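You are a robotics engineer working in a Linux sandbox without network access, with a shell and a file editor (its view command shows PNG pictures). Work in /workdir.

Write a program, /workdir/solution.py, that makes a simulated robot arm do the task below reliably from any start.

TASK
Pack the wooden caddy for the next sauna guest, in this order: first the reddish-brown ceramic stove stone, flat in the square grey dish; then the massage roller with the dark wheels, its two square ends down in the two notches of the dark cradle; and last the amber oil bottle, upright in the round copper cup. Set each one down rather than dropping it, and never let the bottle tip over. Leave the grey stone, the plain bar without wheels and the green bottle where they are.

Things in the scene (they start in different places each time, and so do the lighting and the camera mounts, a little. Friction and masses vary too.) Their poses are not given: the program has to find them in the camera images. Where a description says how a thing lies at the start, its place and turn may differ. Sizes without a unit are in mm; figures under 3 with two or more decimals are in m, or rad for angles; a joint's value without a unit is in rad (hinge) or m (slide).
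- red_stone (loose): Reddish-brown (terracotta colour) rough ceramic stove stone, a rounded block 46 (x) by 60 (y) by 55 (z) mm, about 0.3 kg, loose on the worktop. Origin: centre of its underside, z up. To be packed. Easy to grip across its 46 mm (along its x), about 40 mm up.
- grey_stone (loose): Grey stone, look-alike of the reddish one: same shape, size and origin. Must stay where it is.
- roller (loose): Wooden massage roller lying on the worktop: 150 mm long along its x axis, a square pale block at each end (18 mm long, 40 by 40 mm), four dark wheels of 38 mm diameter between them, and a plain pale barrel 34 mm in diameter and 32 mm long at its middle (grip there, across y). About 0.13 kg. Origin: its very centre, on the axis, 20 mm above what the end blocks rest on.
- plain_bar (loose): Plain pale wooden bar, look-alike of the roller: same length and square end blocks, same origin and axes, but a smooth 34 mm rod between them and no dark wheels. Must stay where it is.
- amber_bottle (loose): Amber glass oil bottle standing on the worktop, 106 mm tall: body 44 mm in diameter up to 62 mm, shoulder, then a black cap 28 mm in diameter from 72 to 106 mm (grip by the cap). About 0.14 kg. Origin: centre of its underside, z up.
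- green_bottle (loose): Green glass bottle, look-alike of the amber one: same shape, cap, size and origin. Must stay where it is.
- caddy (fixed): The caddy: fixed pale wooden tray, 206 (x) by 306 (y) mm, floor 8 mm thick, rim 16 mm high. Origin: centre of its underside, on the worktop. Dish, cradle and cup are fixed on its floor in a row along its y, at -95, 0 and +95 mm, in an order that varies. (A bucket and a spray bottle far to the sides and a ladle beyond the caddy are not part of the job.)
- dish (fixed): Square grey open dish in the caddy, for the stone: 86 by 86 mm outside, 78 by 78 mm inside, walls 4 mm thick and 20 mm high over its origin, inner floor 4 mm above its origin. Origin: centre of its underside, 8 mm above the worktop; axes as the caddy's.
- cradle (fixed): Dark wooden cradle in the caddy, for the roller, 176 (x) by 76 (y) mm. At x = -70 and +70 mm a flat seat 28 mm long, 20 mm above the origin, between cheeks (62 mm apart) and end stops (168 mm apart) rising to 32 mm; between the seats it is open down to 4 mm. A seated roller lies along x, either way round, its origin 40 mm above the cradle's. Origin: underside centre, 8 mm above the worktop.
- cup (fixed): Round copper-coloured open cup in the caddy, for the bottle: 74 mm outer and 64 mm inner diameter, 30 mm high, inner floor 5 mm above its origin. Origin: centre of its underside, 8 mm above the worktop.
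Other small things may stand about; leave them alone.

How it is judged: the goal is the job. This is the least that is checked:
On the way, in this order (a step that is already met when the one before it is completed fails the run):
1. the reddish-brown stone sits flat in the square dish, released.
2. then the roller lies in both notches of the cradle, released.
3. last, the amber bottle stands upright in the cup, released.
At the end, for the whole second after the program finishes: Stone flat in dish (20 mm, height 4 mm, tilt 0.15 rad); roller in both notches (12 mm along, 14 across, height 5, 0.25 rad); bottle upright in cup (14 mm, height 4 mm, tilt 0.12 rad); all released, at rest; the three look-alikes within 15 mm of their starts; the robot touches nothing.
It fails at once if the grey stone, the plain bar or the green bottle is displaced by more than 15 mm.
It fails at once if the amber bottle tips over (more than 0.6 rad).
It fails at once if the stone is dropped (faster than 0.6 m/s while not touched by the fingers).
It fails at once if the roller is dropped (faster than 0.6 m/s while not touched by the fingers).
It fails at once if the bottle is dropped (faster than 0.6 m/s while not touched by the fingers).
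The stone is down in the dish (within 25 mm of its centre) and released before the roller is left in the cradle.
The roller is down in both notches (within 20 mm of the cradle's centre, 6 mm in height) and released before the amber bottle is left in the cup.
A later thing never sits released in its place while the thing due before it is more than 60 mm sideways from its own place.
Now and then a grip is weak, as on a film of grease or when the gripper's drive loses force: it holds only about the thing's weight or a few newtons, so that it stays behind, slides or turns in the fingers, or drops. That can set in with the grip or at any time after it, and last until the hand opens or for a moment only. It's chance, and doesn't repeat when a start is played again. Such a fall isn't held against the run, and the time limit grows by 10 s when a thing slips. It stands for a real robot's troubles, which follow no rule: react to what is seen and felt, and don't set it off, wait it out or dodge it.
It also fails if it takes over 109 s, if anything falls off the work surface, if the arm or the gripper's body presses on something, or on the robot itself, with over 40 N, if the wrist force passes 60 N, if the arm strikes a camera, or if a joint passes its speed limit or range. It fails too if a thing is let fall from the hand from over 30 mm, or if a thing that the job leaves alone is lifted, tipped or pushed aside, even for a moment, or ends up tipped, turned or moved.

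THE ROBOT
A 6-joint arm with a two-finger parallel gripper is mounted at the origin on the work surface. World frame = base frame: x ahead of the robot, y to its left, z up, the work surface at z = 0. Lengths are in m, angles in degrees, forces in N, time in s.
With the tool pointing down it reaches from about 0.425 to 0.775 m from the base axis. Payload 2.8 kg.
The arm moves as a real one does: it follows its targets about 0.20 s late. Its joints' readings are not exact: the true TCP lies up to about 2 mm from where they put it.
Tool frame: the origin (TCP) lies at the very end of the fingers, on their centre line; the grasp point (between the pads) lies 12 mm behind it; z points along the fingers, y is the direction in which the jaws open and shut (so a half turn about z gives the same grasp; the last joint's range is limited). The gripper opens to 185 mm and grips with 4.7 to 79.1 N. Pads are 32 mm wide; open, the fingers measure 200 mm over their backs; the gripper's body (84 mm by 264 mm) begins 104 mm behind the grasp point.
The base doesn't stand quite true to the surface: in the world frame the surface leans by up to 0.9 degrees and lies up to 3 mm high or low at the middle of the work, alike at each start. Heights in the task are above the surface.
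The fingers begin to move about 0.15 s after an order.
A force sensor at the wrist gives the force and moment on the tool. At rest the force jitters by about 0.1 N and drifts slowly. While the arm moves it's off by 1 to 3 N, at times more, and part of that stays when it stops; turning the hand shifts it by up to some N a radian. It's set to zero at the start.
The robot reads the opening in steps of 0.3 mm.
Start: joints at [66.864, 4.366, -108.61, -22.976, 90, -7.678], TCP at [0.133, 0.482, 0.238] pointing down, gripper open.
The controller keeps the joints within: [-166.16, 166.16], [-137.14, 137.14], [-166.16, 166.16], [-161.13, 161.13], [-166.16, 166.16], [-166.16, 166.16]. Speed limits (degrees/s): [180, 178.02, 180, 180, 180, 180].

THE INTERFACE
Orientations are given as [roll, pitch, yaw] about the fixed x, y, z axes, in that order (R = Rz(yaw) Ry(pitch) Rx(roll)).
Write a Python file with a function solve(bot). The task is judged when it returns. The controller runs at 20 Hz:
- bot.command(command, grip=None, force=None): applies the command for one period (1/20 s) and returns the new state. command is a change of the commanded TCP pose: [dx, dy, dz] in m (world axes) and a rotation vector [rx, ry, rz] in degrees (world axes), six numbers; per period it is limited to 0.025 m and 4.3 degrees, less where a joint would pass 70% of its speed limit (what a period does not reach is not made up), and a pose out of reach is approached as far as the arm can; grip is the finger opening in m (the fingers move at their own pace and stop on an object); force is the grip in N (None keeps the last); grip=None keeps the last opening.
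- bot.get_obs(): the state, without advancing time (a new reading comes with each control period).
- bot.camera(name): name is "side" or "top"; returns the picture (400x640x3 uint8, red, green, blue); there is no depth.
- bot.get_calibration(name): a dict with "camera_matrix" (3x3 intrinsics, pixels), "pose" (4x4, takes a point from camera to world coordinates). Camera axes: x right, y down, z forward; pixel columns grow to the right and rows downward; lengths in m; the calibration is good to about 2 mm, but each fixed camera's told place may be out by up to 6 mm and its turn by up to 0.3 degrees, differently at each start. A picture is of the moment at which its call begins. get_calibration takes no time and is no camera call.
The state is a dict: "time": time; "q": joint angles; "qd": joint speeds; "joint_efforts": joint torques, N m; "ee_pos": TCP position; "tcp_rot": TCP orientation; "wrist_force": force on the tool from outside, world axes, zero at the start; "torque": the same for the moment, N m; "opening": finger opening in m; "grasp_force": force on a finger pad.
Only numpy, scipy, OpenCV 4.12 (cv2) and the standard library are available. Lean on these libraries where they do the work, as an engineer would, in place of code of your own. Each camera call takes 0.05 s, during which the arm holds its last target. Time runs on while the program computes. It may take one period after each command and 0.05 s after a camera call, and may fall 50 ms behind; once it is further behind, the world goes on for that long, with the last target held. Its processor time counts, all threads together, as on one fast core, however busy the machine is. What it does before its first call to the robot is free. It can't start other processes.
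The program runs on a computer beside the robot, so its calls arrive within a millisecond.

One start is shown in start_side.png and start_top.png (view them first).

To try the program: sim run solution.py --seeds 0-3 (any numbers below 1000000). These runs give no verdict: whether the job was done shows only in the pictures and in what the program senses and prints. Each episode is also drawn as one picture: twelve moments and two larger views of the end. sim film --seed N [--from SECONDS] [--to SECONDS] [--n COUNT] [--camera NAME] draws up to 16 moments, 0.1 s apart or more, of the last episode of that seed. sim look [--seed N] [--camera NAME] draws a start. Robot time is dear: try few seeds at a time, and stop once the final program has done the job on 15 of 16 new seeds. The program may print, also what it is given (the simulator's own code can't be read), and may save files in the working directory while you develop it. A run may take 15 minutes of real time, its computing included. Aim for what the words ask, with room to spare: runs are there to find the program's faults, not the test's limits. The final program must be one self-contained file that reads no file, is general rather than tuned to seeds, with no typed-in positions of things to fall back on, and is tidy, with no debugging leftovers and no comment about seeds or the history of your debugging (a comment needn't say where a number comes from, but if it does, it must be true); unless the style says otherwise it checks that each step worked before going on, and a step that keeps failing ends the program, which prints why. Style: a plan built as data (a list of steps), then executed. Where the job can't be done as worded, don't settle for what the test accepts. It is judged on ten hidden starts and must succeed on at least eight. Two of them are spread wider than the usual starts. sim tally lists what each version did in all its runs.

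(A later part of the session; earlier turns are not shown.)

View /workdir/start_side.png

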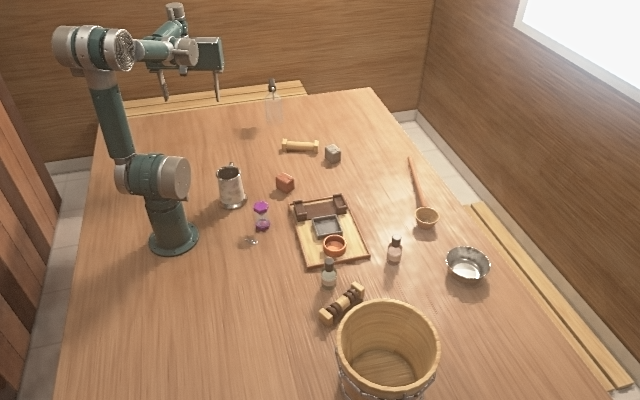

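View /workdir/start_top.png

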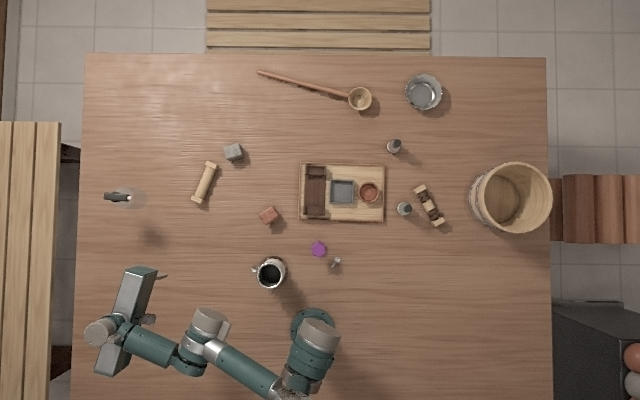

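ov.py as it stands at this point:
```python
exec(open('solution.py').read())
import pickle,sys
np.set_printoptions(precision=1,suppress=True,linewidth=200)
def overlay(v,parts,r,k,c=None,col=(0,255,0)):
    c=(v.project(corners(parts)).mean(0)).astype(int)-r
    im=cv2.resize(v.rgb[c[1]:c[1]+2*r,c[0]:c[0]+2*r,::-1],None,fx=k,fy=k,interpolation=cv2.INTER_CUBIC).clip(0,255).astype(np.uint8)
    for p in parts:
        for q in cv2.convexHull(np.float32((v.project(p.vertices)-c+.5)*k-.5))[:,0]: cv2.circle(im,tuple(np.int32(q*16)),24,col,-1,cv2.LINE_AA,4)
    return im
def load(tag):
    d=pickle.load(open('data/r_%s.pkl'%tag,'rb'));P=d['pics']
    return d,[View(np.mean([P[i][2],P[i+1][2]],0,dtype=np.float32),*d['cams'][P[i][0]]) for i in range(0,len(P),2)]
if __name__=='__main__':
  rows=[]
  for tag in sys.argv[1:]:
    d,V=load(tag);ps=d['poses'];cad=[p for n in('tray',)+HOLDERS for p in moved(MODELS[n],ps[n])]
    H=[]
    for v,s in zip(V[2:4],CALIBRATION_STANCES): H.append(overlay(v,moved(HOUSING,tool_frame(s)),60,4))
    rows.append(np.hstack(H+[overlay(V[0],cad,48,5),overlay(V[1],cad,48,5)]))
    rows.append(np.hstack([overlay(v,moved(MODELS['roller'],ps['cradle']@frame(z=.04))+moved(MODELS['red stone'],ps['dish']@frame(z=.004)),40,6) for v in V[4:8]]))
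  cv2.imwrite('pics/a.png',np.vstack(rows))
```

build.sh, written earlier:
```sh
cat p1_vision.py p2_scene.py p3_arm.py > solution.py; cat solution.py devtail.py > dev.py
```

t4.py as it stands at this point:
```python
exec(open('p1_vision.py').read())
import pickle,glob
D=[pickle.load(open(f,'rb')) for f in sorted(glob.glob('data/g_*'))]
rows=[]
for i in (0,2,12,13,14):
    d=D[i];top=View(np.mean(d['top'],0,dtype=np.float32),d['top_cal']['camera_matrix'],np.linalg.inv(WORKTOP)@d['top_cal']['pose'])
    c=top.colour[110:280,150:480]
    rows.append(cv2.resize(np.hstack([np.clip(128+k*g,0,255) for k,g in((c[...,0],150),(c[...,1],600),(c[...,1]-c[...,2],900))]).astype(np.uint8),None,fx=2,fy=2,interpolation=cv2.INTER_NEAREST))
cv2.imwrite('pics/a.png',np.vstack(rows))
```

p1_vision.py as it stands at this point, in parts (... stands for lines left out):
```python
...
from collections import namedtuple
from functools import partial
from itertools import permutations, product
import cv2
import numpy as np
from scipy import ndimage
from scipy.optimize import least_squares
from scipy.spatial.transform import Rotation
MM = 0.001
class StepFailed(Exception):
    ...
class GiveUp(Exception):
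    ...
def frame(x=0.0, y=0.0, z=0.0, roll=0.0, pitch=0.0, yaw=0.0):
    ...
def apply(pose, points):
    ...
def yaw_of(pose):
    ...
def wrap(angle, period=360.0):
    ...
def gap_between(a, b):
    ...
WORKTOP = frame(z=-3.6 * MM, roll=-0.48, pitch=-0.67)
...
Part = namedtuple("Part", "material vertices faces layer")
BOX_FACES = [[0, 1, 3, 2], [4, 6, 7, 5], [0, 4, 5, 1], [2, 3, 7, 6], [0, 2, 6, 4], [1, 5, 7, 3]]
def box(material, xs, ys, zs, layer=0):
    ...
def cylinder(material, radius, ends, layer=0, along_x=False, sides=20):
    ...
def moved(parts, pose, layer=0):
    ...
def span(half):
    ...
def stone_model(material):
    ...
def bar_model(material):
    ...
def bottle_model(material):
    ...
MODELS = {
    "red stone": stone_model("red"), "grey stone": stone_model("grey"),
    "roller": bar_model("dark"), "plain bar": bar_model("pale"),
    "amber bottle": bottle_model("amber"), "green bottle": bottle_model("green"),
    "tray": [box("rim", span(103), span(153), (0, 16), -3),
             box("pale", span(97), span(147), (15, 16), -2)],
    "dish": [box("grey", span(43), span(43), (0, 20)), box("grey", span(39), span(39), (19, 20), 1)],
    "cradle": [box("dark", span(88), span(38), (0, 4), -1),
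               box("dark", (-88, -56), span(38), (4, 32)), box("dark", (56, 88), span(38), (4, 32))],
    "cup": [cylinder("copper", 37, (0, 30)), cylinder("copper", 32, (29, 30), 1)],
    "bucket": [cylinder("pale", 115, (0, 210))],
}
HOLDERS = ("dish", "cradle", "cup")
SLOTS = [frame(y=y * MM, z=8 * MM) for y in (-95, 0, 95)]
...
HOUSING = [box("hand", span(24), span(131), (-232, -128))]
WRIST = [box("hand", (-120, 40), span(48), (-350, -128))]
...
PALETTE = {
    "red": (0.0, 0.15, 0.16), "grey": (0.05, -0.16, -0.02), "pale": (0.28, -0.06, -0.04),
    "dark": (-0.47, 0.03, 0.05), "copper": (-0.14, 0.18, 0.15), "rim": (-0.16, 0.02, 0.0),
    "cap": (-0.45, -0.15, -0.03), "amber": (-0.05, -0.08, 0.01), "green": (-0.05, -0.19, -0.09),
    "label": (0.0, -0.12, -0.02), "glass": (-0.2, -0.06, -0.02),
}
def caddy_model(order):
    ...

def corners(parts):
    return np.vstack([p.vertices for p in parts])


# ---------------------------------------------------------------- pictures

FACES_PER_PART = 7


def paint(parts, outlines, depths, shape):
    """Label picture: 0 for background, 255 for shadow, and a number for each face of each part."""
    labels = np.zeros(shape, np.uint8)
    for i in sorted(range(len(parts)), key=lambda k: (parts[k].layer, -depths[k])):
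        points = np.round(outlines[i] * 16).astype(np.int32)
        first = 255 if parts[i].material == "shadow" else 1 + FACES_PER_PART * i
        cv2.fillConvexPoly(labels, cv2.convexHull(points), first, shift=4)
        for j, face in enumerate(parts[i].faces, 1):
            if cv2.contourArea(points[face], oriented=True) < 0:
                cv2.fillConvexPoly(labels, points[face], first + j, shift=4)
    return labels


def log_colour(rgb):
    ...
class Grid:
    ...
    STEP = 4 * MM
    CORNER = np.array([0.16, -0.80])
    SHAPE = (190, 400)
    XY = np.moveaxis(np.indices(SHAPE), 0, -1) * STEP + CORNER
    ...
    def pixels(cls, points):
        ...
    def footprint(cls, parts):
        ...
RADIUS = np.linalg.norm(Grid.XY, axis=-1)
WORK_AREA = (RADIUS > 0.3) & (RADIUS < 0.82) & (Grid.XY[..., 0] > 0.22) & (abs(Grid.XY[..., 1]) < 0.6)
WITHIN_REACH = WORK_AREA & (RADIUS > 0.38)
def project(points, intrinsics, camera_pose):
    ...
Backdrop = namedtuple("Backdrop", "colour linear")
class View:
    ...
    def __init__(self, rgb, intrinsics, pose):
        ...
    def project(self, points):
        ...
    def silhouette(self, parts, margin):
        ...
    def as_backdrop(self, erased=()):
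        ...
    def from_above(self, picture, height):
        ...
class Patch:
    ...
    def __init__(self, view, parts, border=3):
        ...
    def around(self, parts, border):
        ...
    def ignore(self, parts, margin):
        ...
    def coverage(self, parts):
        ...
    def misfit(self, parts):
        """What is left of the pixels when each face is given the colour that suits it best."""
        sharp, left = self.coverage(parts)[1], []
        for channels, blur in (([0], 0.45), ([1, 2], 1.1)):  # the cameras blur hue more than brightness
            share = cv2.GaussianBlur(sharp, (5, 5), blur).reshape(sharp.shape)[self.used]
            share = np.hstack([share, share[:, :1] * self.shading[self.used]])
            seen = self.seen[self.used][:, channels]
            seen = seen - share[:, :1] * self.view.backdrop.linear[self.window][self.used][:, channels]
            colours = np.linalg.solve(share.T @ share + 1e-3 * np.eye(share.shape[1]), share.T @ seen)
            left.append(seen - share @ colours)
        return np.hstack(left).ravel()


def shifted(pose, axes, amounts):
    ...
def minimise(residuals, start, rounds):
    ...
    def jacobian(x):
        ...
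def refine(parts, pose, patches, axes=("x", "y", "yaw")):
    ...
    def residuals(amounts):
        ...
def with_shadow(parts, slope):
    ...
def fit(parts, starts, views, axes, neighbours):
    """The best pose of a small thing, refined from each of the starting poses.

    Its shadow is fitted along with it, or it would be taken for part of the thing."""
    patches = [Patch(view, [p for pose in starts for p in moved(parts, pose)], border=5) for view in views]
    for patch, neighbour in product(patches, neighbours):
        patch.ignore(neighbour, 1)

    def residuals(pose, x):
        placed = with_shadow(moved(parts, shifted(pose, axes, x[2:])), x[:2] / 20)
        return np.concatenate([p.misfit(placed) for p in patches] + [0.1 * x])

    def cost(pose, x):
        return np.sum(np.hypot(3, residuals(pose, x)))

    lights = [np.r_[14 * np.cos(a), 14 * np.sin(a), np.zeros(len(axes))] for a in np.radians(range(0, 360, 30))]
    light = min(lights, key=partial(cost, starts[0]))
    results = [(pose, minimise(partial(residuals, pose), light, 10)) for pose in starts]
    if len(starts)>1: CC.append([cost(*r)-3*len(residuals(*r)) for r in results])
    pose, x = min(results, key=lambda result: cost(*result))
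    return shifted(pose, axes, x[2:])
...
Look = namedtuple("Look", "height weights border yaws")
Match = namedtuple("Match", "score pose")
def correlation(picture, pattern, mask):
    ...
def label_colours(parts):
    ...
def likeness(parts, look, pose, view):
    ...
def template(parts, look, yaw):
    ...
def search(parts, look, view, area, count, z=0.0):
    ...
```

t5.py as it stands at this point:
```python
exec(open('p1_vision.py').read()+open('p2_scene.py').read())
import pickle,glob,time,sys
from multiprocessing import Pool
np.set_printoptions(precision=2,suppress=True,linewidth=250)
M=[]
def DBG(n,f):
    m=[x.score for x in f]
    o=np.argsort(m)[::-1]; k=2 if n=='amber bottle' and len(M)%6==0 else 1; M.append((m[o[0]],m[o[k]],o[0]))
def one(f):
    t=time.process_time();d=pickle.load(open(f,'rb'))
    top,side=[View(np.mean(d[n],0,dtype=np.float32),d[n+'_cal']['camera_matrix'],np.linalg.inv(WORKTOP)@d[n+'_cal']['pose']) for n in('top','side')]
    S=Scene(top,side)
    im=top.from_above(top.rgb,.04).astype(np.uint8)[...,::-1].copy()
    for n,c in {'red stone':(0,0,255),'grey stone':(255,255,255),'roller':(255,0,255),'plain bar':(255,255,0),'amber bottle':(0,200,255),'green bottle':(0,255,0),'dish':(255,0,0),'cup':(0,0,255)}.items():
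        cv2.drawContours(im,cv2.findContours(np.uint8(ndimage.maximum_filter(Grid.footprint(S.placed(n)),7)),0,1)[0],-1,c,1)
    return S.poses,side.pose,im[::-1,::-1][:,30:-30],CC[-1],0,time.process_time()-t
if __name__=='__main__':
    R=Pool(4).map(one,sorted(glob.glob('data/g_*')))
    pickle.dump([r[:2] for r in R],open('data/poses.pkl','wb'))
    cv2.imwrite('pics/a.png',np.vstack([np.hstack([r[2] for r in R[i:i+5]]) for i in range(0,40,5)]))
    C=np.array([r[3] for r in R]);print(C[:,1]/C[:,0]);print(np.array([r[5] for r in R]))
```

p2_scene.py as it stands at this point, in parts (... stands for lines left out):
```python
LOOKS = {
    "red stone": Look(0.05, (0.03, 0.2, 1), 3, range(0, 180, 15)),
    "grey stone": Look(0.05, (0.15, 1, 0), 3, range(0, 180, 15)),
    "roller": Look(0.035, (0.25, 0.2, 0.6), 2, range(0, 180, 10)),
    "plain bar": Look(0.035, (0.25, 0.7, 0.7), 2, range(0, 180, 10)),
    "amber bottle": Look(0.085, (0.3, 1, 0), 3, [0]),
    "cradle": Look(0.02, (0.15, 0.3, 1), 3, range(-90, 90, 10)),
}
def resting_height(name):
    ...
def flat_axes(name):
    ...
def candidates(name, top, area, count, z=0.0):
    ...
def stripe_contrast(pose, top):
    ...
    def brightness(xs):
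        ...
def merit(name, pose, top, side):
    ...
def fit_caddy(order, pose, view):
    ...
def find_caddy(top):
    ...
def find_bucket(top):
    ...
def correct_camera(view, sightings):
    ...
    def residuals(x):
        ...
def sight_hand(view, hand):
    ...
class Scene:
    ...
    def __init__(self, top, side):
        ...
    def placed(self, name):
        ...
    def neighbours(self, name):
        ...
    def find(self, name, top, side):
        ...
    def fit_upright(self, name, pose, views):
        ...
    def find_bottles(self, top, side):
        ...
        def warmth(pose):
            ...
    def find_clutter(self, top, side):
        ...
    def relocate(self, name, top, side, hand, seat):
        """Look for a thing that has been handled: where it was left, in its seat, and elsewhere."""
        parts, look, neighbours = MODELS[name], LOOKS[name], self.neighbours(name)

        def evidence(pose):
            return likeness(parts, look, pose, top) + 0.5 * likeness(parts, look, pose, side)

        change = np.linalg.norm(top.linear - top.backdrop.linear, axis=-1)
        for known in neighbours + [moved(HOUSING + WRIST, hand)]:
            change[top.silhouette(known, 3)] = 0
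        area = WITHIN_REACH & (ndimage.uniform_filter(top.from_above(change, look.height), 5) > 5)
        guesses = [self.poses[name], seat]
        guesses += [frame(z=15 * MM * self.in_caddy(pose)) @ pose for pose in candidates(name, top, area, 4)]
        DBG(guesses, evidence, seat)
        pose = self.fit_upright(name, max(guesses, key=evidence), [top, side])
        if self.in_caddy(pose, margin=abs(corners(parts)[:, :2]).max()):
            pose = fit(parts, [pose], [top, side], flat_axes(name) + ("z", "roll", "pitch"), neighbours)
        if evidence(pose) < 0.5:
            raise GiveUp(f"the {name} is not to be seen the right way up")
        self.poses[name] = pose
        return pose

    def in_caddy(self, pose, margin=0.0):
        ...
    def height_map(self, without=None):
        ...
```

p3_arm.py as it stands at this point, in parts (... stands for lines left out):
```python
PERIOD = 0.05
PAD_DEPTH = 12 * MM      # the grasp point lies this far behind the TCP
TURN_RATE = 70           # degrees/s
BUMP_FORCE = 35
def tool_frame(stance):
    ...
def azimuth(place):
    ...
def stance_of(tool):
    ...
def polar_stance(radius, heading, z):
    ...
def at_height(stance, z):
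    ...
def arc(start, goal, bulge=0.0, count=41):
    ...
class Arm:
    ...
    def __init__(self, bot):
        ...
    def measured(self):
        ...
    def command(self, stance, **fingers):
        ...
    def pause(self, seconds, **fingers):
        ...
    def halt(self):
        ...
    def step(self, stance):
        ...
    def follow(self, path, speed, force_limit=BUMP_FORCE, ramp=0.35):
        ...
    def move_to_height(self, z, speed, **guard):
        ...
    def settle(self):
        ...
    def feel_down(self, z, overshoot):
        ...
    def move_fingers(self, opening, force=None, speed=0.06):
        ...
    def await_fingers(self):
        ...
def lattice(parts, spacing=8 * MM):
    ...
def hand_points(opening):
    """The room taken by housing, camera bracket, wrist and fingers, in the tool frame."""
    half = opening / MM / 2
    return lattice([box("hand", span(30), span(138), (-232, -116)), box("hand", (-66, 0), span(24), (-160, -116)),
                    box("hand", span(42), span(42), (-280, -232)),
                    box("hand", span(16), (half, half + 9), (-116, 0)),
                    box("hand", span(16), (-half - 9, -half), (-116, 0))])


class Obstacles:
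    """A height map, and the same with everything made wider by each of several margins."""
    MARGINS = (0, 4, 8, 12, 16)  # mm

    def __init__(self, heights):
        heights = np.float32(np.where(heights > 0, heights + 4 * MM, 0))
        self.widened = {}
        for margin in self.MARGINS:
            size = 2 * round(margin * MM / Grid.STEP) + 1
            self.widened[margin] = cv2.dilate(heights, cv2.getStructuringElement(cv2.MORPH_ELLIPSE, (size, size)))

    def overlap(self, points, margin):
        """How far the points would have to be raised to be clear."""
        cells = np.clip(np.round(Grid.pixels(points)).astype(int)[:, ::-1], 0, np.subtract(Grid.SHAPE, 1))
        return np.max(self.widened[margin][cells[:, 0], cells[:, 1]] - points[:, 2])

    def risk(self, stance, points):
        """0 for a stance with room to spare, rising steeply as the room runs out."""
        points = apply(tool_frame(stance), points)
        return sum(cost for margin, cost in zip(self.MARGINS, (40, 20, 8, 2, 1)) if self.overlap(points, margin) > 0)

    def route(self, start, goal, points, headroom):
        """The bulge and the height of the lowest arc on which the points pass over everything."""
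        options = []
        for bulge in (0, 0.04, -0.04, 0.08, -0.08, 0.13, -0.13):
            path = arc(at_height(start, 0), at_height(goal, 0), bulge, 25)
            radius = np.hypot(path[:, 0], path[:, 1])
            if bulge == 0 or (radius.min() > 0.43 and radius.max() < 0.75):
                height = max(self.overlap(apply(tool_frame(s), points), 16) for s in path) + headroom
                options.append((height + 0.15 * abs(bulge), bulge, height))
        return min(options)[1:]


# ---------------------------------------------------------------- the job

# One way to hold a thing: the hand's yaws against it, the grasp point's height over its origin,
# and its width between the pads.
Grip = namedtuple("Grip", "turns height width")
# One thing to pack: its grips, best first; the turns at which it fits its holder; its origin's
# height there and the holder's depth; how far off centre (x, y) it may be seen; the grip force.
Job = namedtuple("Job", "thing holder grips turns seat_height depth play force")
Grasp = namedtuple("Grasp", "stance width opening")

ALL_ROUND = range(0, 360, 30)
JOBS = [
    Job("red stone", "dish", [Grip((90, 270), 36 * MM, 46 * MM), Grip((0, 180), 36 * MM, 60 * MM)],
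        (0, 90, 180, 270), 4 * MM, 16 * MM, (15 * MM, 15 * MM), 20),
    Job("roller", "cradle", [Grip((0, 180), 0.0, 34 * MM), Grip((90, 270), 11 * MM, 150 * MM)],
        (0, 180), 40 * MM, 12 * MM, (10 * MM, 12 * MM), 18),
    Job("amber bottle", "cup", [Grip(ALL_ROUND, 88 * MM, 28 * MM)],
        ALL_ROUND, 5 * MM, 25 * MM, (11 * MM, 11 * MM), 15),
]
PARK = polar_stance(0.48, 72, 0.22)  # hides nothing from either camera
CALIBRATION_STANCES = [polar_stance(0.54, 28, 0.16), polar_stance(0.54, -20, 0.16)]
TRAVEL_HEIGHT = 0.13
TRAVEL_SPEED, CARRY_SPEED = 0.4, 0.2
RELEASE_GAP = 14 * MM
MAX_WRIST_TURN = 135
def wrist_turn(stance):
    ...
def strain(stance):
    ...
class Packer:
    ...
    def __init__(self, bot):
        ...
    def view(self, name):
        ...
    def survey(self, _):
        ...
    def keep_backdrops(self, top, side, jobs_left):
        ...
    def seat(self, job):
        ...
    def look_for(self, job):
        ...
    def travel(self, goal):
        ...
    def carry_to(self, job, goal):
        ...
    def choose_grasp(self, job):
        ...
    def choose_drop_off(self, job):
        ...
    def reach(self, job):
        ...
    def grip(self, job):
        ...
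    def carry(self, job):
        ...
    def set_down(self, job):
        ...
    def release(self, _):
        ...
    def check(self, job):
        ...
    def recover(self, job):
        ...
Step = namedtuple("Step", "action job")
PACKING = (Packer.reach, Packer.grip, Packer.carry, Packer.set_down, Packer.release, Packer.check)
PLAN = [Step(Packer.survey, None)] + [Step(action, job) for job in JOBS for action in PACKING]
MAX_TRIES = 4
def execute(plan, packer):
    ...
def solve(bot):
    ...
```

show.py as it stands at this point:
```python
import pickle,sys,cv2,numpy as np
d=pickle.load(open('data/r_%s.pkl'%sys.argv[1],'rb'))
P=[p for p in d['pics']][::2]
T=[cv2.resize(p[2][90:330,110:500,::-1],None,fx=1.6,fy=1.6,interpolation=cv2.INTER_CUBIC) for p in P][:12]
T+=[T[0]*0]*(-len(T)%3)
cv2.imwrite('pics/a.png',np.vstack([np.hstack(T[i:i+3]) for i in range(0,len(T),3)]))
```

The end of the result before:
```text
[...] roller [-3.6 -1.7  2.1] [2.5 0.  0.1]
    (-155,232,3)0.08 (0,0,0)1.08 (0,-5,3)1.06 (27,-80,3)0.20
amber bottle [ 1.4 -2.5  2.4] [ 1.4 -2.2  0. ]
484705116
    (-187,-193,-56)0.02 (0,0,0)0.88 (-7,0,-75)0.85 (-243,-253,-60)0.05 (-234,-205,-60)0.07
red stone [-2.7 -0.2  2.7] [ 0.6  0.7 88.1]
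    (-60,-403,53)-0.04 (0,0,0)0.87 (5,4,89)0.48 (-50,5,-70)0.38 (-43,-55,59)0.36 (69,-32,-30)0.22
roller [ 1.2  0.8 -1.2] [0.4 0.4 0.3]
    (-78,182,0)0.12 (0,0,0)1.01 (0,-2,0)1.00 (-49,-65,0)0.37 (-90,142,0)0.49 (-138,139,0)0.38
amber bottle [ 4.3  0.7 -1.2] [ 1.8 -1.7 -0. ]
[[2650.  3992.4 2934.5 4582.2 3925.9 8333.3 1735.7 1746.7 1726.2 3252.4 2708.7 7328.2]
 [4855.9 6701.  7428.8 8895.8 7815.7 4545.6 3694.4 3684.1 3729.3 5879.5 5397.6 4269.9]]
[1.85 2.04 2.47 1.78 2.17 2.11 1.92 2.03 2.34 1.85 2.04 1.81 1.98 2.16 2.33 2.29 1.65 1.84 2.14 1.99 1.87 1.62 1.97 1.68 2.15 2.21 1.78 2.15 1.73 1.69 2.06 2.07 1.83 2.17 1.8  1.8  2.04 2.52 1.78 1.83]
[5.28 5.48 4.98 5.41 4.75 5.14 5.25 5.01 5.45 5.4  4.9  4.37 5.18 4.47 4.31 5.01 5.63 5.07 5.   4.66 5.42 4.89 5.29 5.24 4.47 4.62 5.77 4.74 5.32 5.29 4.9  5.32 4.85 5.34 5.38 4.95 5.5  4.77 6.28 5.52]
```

```bash
cd /workdir; python3 - <<'E'
s=open('p1_vision.py').read()
s=s.replace("    if len(starts)>1: CC.append([cost(*r)-3*len(residuals(*r)) for r in results])\n","").replace("CC=[]\n","\n")
open('p1_vision.py','w').write(s)
s=open('p2_scene.py').read()
a=s.index("        change = np");b=s.index("        if self.in_caddy(pose, margin")
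s=s[:a]+'''        guesses = [self.poses[name], seat]
        if max(map(evidence, guesses)) < 0.85:
            change = np.linalg.norm(top.linear - top.backdrop.linear, axis=-1)
            for known in neighbours + [moved(HOUSING + WRIST, hand)]:
                change[top.silhouette(known, 3)] = 0
            area = WITHIN_REACH & (ndimage.uniform_filter(top.from_above(change, look.height), 5) > 5)
            for spot, yaw in product(candidates(name, top, area, 4), look.yaws):
                guesses.append(spot @ frame(z=15 * MM * self.in_caddy(spot), yaw=yaw))
        pose = self.fit_upright(name, max(guesses, key=evidence), [top, side])
'''+s[b:]
open('p2_scene.py','w').write(s)
s=open('p3_arm.py').read()
s=s.replace("(10 * MM, 12 * MM)","(11 * MM, 13 * MM)").replace("(11 * MM, 11 * MM)","(13 * MM, 13 * MM)")
open('p3_arm.py','w').write(s)
E
cat > faulttail.py <<'E'

_rng=np.random.default_rng();_th=str(_rng.choice(THINGS));_d=_rng.uniform(*DIST);_st=dict(n=0,done=False)
def FAULT(s,g,f):
    if STEP[0]==('carry',_th) and not _st['done']:
        p=PK[0];o=p.arm.state
        if _st['n'] or np.linalg.norm(p.arm.measured()[:2,3]-p.drop_off[:2])<_d:
            if _st['n']==0: print('   INJECT',_th,'%.3f'%_d,o['time']);_st['w']=o['opening']+.004
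            _st['n']+=1
            if _st['n']>5: _st['done']=True;return 0.0,f
            return _st['w'],f
    return g,f
E
sh build.sh; (cat dev.py; echo "THINGS=['red stone','roller'];DIST=(.02,.2)"; cat faulttail.py) > fault.py; sim run fault.py --seeds 6-9
```

```text
seed 6: stopped at 109.01 s: out of time (109.01 s, 6.9 s of it while the program computed)
  peaks (forces smoothed over 0.04 s; joint_speed as a share of its limit): {'wrist_N': 11.85, 'joint_speed': 0.26}
  printed:
          hand px [-0.33  0.77]
          hand px [0.81 0.22]
      7.5 survey   pk  7.0 
     12.3 reach    pk  6.1 [609.2 167.   24.   74.1  -0. ] [46. 74.]
     13.4 grip     pk  0.9 w 45.9 F 20.0 [-0.3 -0.   0.6]
       INJECT red stone 0.060 15.8917
     16.7 carry    pk  4.5 z 86 yaw 89 w 0.3 F 0.0
    red stone: carry failed: it slipped out of the fingers
          seen red stone [ 11.1  -2.1  11.4   4.7 -13.1  14.7] merit 1.21
     28.4 reach    pk  7.8 [585.4 -59.4  46.3 -75.4   4.6] [46. 74.]
     29.6 grip     pk  6.0 w 46.2 F 19.8 [-1.  -5.6 -0.9]
     31.6 carry    pk  7.9 z 82 yaw -91 w 46.2 F 19.8
     33.5 set_down pk 14.9 early 9.5 Fz 11.6
          seen red stone [ 0.7 -7.2 11.6  0.4 -4.5 -1.2] merit 1.18
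     38.6 check    pk  8.1 
    red stone: check failed: it does not lie flat in the dish
          seen red stone [ -1.3 -18.3  15.4 -11.8  -3.8  -2.9] merit 1.20
     47.4 reach    pk  8.4 [578.1 -66.3  50.8 -94.9 -11.8] [46. 74.]
     48.5 grip     pk  6.7 w 47.1 F 19.4 [-2.1 -6.   1.6]
     50.5 carry    pk  7.8 z 83 yaw -91 w 47.1 F 19.4
     52.5 set_down pk 14.9 early 9.5 Fz 9.9
          seen red stone [ 3.9 12.   5.  12.9 -6.   1.6] merit 1.16
     57.5 check    pk  7.7 
    red stone: check failed: it does not lie flat in the dish
          seen red stone [ 2.9 10.4  4.9 11.3 -5.1  2.2] merit 1.17
     66.1 reach    pk  7.6 [581.8 -47.6  40.3 -88.   11.2] [46. 74.]
     67.2 grip     pk  5.9 w 47.1 F 19.4 [-1.7 -5.4 -0.4]
     69.2 carry    pk  7.8 z 83 yaw -91 w 47.1 F 19.4
     71.3 set_down pk 14.6 early 6.9 Fz 11.3
          seen red stone [ 0.3 -4.9  3.6  0.9 -1.4  0.7] merit 1.19
     76.5 check    pk  7.8 
     82.6 reach    pk  7.7 [ 387.2 -347.2    8.   -56.2   -0. ] [34. 62.]
     83.8 grip     pk  5.9 w 33.7 F 18.0 [ 0.1 -5.6  0.1]
     87.7 carry    pk  6.9 z 86 yaw -1 w 33.7 F 18.0
     90.7 set_down pk  8.5 early 0.1 Fz 7.9
          seen roller [   0.8    2.2    1.5   -2.2   -0.1 -179.6] merit 1.13
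     96.3 check    pk  5.9 
    100.4 reach    pk  4.7 [474.2 272.9  76.   30.    0. ] [28. 56.]
    101.5 grip     pk  2.6 w 27.8 F 15.0 [ 1.6 -1.4  0.1]
    104.8 carry    pk  3.8 z 138 yaw 29 w 27.8 F 15.0
    107.8 set_down pk  8.3 early -0.2 Fz 7.9
    log 796200239
    Exception ignored in: <_io.TextIOWrapper mode='rw' encoding='UTF-8'>
    Traceback (most recent call last):
    BrokenPipeError: [Errno 32] Broken pipe
seed 7: ran (57.0 s, 6.1 s of it while the program computed)
  peaks (forces smoothed over 0.04 s; joint_speed as a share of its limit): {'wrist_N': 7.72, 'joint_speed': 0.26}
  printed:
          hand px [0.3  0.95]
          hand px [0.27 0.1 ]
      7.8 survey   pk  5.3 
     12.4 reach    pk  4.5 [660.5 147.6  24.   36.2  -0. ] [46. 74.]
     13.5 grip     pk  1.8 w 46.2 F 19.9 [ 0.  -1.1  0.3]
     16.8 carry    pk  4.5 z 88 yaw -3 w 46.2 F 19.9
     19.9 set_down pk  7.6 early -0.2 Fz 6.8
          seen red stone [  2.   14.7  -2.   -2.3 -16.7  92.5] merit 1.16
     24.4 check    pk  5.5 
     30.4 reach    pk  5.7 [ 405.2 -312.2    8.  -113.7   -0. ] [34. 62.]
     31.6 grip     pk  4.0 w 33.7 F 18.0 [-3.6 -1.5  0.5]
       INJECT roller 0.053 35.5167
     36.4 carry    pk  5.2 z 101 yaw -3 w 0.3 F 0.0
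    roller: carry failed: it slipped out of the fingers
          seen roller [  5.9   4.5   1.6  -4.4  -0.8 178. ] merit 1.06
     44.5 reach    pk  3.6 [334.7 380.6  76.   60.   -0. ] [28. 56.]
     45.6 grip     pk  1.7 w 27.8 F 15.0 [ 0.2 -0.7  0.1]
     48.8 carry    pk  2.8 z 140 yaw 57 w 27.8 F 15.0
     51.9 set_down pk  5.6 early -1.0 Fz 5.4
          seen amber bottle [ 3.6 -1.2  0.4 -0.5 -1.2 -0. ] merit 1.06
     55.6 check    pk  3.0 
    Done: stone, roller and bottle were each seen in their place.
    log 987127629
seed 8: ran (91.84 s, 6.44 s of it while the program computed)
  peaks (forces smoothed over 0.04 s; joint_speed as a share of its limit): {'wrist_N': 20.18, 'joint_speed': 0.43}
  printed:
          hand px [0.15 0.6 ]
          hand px [1.43 0.59]
      8.0 survey   pk  6.6 
     12.0 reach    pk  8.5 [ 604.7 -353.1   24.     8.6   -0. ] [46. 74.]
     13.1 grip     pk  4.9 w 45.9 F 19.9 [-2.1  4.1  0.5]
       INJECT red stone 0.055 16.3417
     17.2 carry    pk  7.1 z 88 yaw 4 w 0.3 F 0.0
    red stone: carry failed: it slipped out of the fingers
          seen red stone [  5.1  17.8   8.7 -15.8  -5.3 115.4] merit 1.20
     28.1 reach    pk  4.1 [510.8 -15.8  43.6  27.6 -15.7] [46. 74.]
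     29.1 grip     pk  4.7 w 52.4 F 18.4 [-3.7  2.8  0.2]
    red stone: grip failed: the fingers closed to 52 mm, not 46 mm
          seen red stone [  3.7  17.    8.7 -10.7  -6.7 110.9] merit 1.18
     40.7 reach    pk  4.0 [511.2 -16.2  44.   23.3 -10.7] [46. 74.]
     41.8 grip     pk  4.9 w 46.2 F 19.9 [ 0.2 -2.4  0.3]
     44.0 carry    pk 10.3 z 83 yaw 4 w 46.2 F 19.9
     45.9 set_down pk 22.8 early 10.1 Fz -0.9
          seen red stone [ -1.5  12.8  -1.3  -3.5 -16.9  90.5] merit 1.15
     50.5 check    pk  5.4 
     55.4 reach    pk  7.2 [460.9 321.4   8.  -29.6   0. ] [34. 62.]
     56.6 grip     pk  6.6 w 33.7 F 18.0 [-0.5  6.   0.7]
     61.4 carry    pk  8.5 z 102 yaw 4 w 33.7 F 18.0
     65.1 set_down pk  9.7 early -0.9 Fz 6.8
          seen roller [ -2.3  -1.7   3.   -1.2   0.8 179.7] merit 0.96
     70.2 check    pk  5.4 
     75.8 reach    pk  8.2 [ 314.9 -341.3   76.   -60.    -0. ] [28. 56.]
     76.9 grip     pk  8.3 w 27.8 F 15.0 [1.7 7.5 0.3]
     81.7 carry    pk  9.0 z 171 yaw -56 w 27.8 F 15.0
     86.1 set_down pk 10.3 early -1.0 Fz 7.5
          seen amber bottle [ 2.  -2.2  7.7 -0.4  0.6 -0. ] merit 1.09
     90.5 check    pk  8.0 
    Done: stone, roller and bottle were each seen in their place.
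    log 514167687
seed 9: ran (64.23 s, 6.58 s of it while the program computed)
  peaks (forces smoothed over 0.04 s; joint_speed as a share of its limit): {'wrist_N': 55.2, 'joint_speed': 0.26}
  printed:
          hand px [-2.3  -1.65]
          hand px [-1.44 -1.69]
      7.2 survey   pk  5.3 
     11.0 reach    pk  5.0 [ 452.9 -223.    24.   -53.4   -0. ] [46. 74.]
     12.1 grip     pk  4.2 w 46.2 F 19.9 [-4.1 -0.7  0.4]
     16.0 carry    pk  6.8 z 86 yaw -87 w 46.2 F 19.9
     19.0 set_down pk  9.7 early -0.0 Fz 6.4
          seen red stone [ 2.7 -2.7 -0.2 -1.9 -4.6 -1. ] merit 1.14
     24.1 check    pk  5.3 
     31.4 reach    pk  6.5 [ 455.  -507.3   19.2  -67.5  -10. ] [150. 178.]
     32.5 grip     pk  4.6 w 150.1 F 18.0 [-4.4 -0.6 -0. ]
       INJECT roller 0.079 39.0
     39.9 carry    pk  5.9 z 254 yaw -87 w 77.7 F 0.0
    roller: carry failed: it slipped out of the fingers
          seen roller [-78.2  60.8  -9.8   2.   -0.3  -2.3] merit 0.76
     50.8 reach    pk 34.8 [455.4  95.6  26.2   0.8  -0.3] [34. 62.]
    roller: reach failed: the hand ran into something
          seen roller [-78.2  61.8  -9.8   2.   -0.2  -3.1] merit 0.78
     61.7 reach    pk 36.1 [455.3  96.7  26.2   0.   -0.2] [34. 62.]
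    roller: reach failed: the hand ran into something
    Stopped: the hand ran into something
    log 661954831
seed 6 drawn, picture: /workdir/pics/film_53_6.png
seed 7 drawn, picture: /workdir/pics/film_53_7.png
seed 8 drawn, picture: /workdir/pics/film_53_8.png
seed 9 drawn, picture: /workdir/pics/film_53_9.png
4 run
```

```bash
cd /workdir; cat > t10.py <<'E'
from ov import *
import time
ims=[]
for tag in sys.argv[1:]:
    d,V=load(tag);S=Scene.__new__(Scene);print(tag)
    B=[v.as_backdrop([moved(MODELS[j.thing],d['rels'][0][2][j.thing]) for j in JOBS[1:]]+[moved(MODELS['red stone'],Scene(V[0],load(tag)[1][1]).poses['red stone'])]) for v in V[:2]] if 0 else None
    S0=Scene(V[0],load(tag)[1][1]);B=[v.as_backdrop(S0.placed(j.thing) for j in JOBS) for v in V[:2]];last=None
    for name,n,poses,e in d['rels']:
        if last and last[0]!=name: B=[v.as_backdrop(S0.placed(q.thing) for q in JOBS[[j.thing for j in JOBS].index(name):]) for v in last[1]]
        t,s=V[n//2-2:n//2];t.backdrop,s.backdrop=B;S.poses=dict(poses);last=name,(t,s);t0=time.time()
        try: P=S.relocate(name,t,s,*e)
        except GiveUp as x: print(x);P=e[1]
        p=np.linalg.inv(e[1])@P;ev=likeness(MODELS[name],LOOKS[name],P,t)+.5*likeness(MODELS[name],LOOKS[name],P,s)
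        print(len(ims),name,p[:3,3]*1e3,Rotation.from_matrix(p[:3,:3]).as_euler('xyz',degrees=True),'%.2f %.1fs'%(ev,time.time()-t0))
        M=MODELS[name];M=M[:2] if name=='roller' else M[1::2] if 'bottle' in name else M;r,k=(40,4) if name=='roller' else (20,8)
        ims.append(cv2.putText(np.hstack([overlay(v,moved(M,P),r,k) for v in(t,s)]),str(len(ims)),(5,20),0,.7,(255,255,255),2))
ims+=[ims[0]*0]*(-len(ims)%3)
cv2.imwrite('pics/a.png',np.vstack([np.hstack(ims[i:i+3]) for i in range(0,min(18,len(ims)),3)]))
E
python3 - <<'E'
s=open('p1_vision.py').read()
a=s.index("        sharp, left =");b=s.index("        return np.hstack(left)")
s=s[:a]+'''        labels, sharp = self.coverage(parts)
        sharp[..., 0] += sharp[..., labels == SHADOW].sum(-1)
        left = []
        for channels, blur in (([0], 0.45), ([1, 2], 1.1)):  # the cameras blur hue more than brightness
            share = cv2.GaussianBlur(sharp, (5, 5), blur).reshape(sharp.shape)[self.used]
            if 0 not in channels:
                share = share[:, labels != SHADOW]
            share = np.hstack([share, share[:, :1] * self.shading[self.used]])
            seen = self.seen[self.used] - share[:, :1] * self.view.backdrop.linear[self.window][self.used]
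            colours = np.linalg.solve(share.T @ share + 1e-3 * np.eye(share.shape[1]), share.T @ seen[:, channels])
            left.append(seen[:, channels] - share @ colours)
'''+s[b:]
s=s.replace("first = 255 if","first = SHADOW if").replace("FACES_PER_PART = 7\n","FACES_PER_PART = 7\nSHADOW = 255\n").replace("255 for shadow","SHADOW")
open('p1_vision.py','w').write(s)
E
sh build.sh;export OPENBLAS_NUM_THREADS=1 OPENCV_FOR_THREADS_NUM=1;  python3 t10.py 987127629 514167687 661954831 796200239;  python3 - <<'E'
import pickle,numpy as np,itertools
np.set_printoptions(precision=0,suppress=True,linewidth=250)
L=pickle.load(open('data/r_661954831.pkl','rb'))['log']
for s,o in L:
    if np.linalg.norm(o['wrist_force'])>12: print(s,round(o['time'],2),o['ee_pos']*1e3,o['wrist_force'],round(o['opening']*1e3))
E
```

View /workdir/pics/a.png

```text
987127629
0 red stone [-0.  13.9 -2. ] [  0.2 -15.9  92.3] 1.17 1.0s
1 roller [6.  4.2 2. ] [ -4.   -0.7 177.9] 1.07 3.2s
2 amber bottle [ 3.4 -0.9 -0. ] [-0.2 -1.  -0. ] 1.06 0.6s
514167687
3 red stone [ 6.4 19.1  7.5] [-17.3  -6.3 114.8] 1.21 1.1s
4 red stone [ 5.4 20.1  8.2] [-14.1  -9.1 111.3] 1.19 0.7s
5 red stone [ 0.3 12.  -0.4] [ -5.8 -16.1  91.2] 1.16 1.0s
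6 roller [-2.3 -1.6  3.1] [ -1.3   0.6 179.6] 0.96 1.2s
7 amber bottle [ 2.4 -1.9  5.4] [ 0.   0.4 -0. ] 1.08 0.6s
661954831
8 red stone [ 2.5 -2.3  0.2] [-1.5 -4.5  0.6] 1.13 0.8s
9 roller [-73.5  59.7  -9.5] [ 3.6 -2.4 -1.9] 0.78 3.1s
10 roller [-77.7  57.4  -2.9] [ 2.9 -2.2 -2.7] 0.77 2.9s
('reach', 'roller') 50.48 [455.  95.  41.] [-10.  -0.  14.] 62
('reach', 'roller') 50.53 [455.  95.  40.] [-18.   0.  27.] 62
('reach', 'roller') 50.58 [455.  95.  40.] [-19.   1.  29.] 62
('reach', 'roller') 50.63 [455.  95.  40.] [-18.   1.  30.] 62
('reach', 'roller') 50.68 [455.  95.  40.] [-18.   1.  30.] 62
('reach', 'roller') 50.73 [455.  95.  40.] [-18.   1.  30.] 62
('reach', 'roller') 50.78 [455.  95.  40.] [-18.   1.  29.] 62
('reach', 'roller') 50.83 [455.  95.  40.] [-18.   2.  26.] 62
('reach', 'roller') 50.88 [455.  95.  40.] [-19.   2.  25.] 62
('reach', 'roller') 50.93 [455.  95.  40.] [-19.   2.  25.] 62
('reach', 'roller') 50.98 [455.  96.  40.] [-19.   9.  26.] 64
('reach', 'roller') 51.03 [455.  97.  40.] [-19.  14.  28.] 66
('reach', 'roller') 51.08 [455.  98.  40.] [-19.  20.  29.] 69
('reach', 'roller') 51.13 [455.  99.  41.] [-19.  25.  30.] 71
('reach', 'roller') 51.18 [455.  99.  41.] [-3. 18. 22.] 74
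('reach', 'roller') 51.23 [455.  98.  41.] [-3. 17. 21.] 75
('reach', 'roller') 51.28 [455.  99.  41.] [-3. 19. 21.] 76
('reach', 'roller') 51.33 [455.  99.  41.] [-3. 20. 21.] 76
('reach', 'roller') 51.38 [455.  99.  41.] [-3. 20. 22.] 76
('reach', 'roller') 51.43 [455.  99.  41.] [-3. 20. 22.] 76
('reach', 'roller') 51.48 [455.  99.  41.] [-3. 20. 22.] 76
('reach', 'roller') 51.53 [455.  99.  41.] [-3. 20. 22.] 76
('reach', 'roller') 51.58 [455.  99.  41.] [-3. 20. 21.] 76
('reach', 'roller') 51.63 [455.  98.  41.] [-3. 14. 14.] 76
('reach', 'roller') 61.42 [455.  96.  41.] [-9. -2. 12.] 62
('reach', 'roller') 61.48 [455.  96.  40.] [-17.  -1.  25.] 62
('reach', 'roller') 61.52 [455.  96.  40.] [-19.  -2.  29.] 62
('reach', 'roller') 61.58 [455.  96.  40.] [-18.   1.  29.] 62
('reach', 'roller') 61.62 [455.  95.  40.] [-18.   1.  29.] 62
('reach', 'roller') 61.67 [455.  95.  40.] [-19.   2.  30.] 62
('reach', 'roller') 61.73 [455.  95.  40.] [-19.   2.  30.] 62
('reach', 'roller') 61.77 [455.  95.  40.] [-20.   2.  31.] 62
('reach', 'roller') 61.83 [455.  95.  40.] [-20.   2.  31.] 62
('reach', 'roller') 61.88 [455.  95.  40.] [-20.   2.  31.] 62
('reach', 'roller') 61.92 [455.  96.  40.] [-20.   6.  33.] 64
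('reach', 'roller') 61.98 [455.  97.  40.] [-19.  12.  37.] 66
('reach', 'roller') 62.02 [455.  98.  40.] [-21.  18.  39.] 69
('reach', 'roller') 62.08 [455. 100.  40.] [-22.  23.  42.] 71
('reach', 'roller') 62.12 [455. 101.  41.] [-22.  29.  42.] 74
('reach', 'roller') 62.17 [455. 101.  41.] [-22.  29.  41.] 75
('reach', 'roller') 62.23 [455. 101.  41.] [-21.  29.  41.] 76
('reach', 'roller') 62.27 [455. 101.  41.] [-21.  29.  41.] 76
('reach', 'roller') 62.33 [455. 101.  41.] [-21.  29.  41.] 76
('reach', 'roller') 62.38 [455. 101.  41.] [-21.  29.  41.] 76
('reach', 'roller') 62.42 [455. 101.  41.] [-21.  29.  41.] 76
('reach', 'roller') 62.48 [455. 101.  41.] [-21.  29.  41.] 76
('reach', 'roller') 62.52 [455. 101.  41.] [-21.  29.  41.] 76
('reach', 'roller') 62.58 [455. 101.  41.] [-20.  28.  33.] 76
('reach', 'roller') 62.92 [453.  95.  41.] [-11.  -1.  13.] 76
Traceback (most recent call last):
  File "/workdir/t10.py", line 5, in <module>
    d,V=load(tag);S=Scene.__new__(Scene);print(tag)
        ~~~~^^^^^
  File "/workdir/ov.py", line 11, in load
    d=pickle.load(open('data/r_%s.pkl'%tag,'rb'));P=d['pics']
                  ~~~~^^^^^^^^^^^^^^^^^^^^^^^^^^
FileNotFoundError: [Errno 2] No such file or directory: 'data/r_796200239.pkl'
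```

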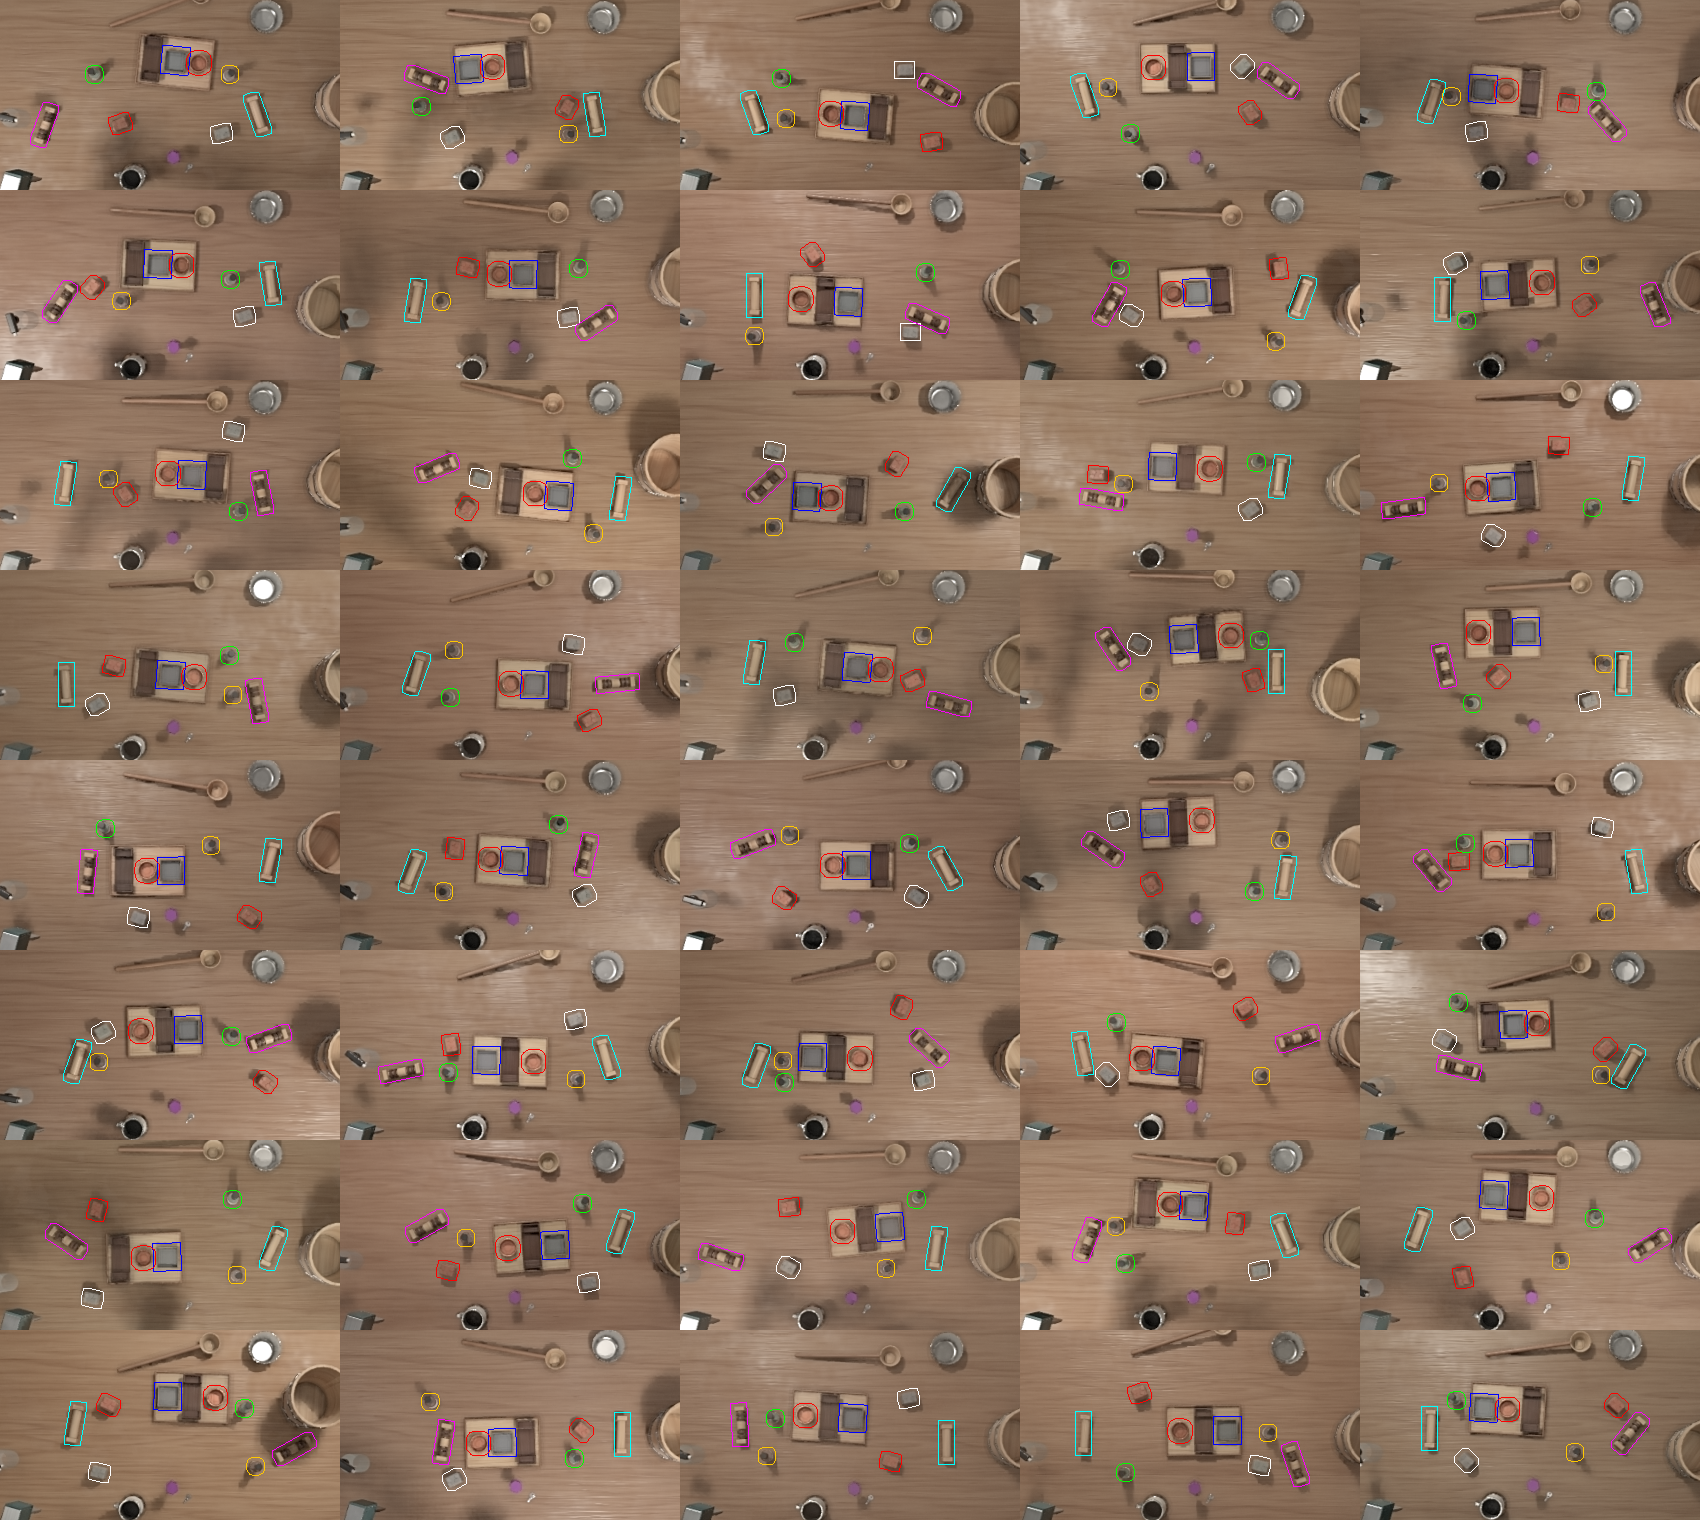

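```bash
cd /workdir; export OPENBLAS_NUM_THREADS=1 OPENCV_FOR_THREADS_NUM=1;  python3 t10.py 987127629 514167687 661954831 >/dev/null
```

View /workdir/pics/a.png

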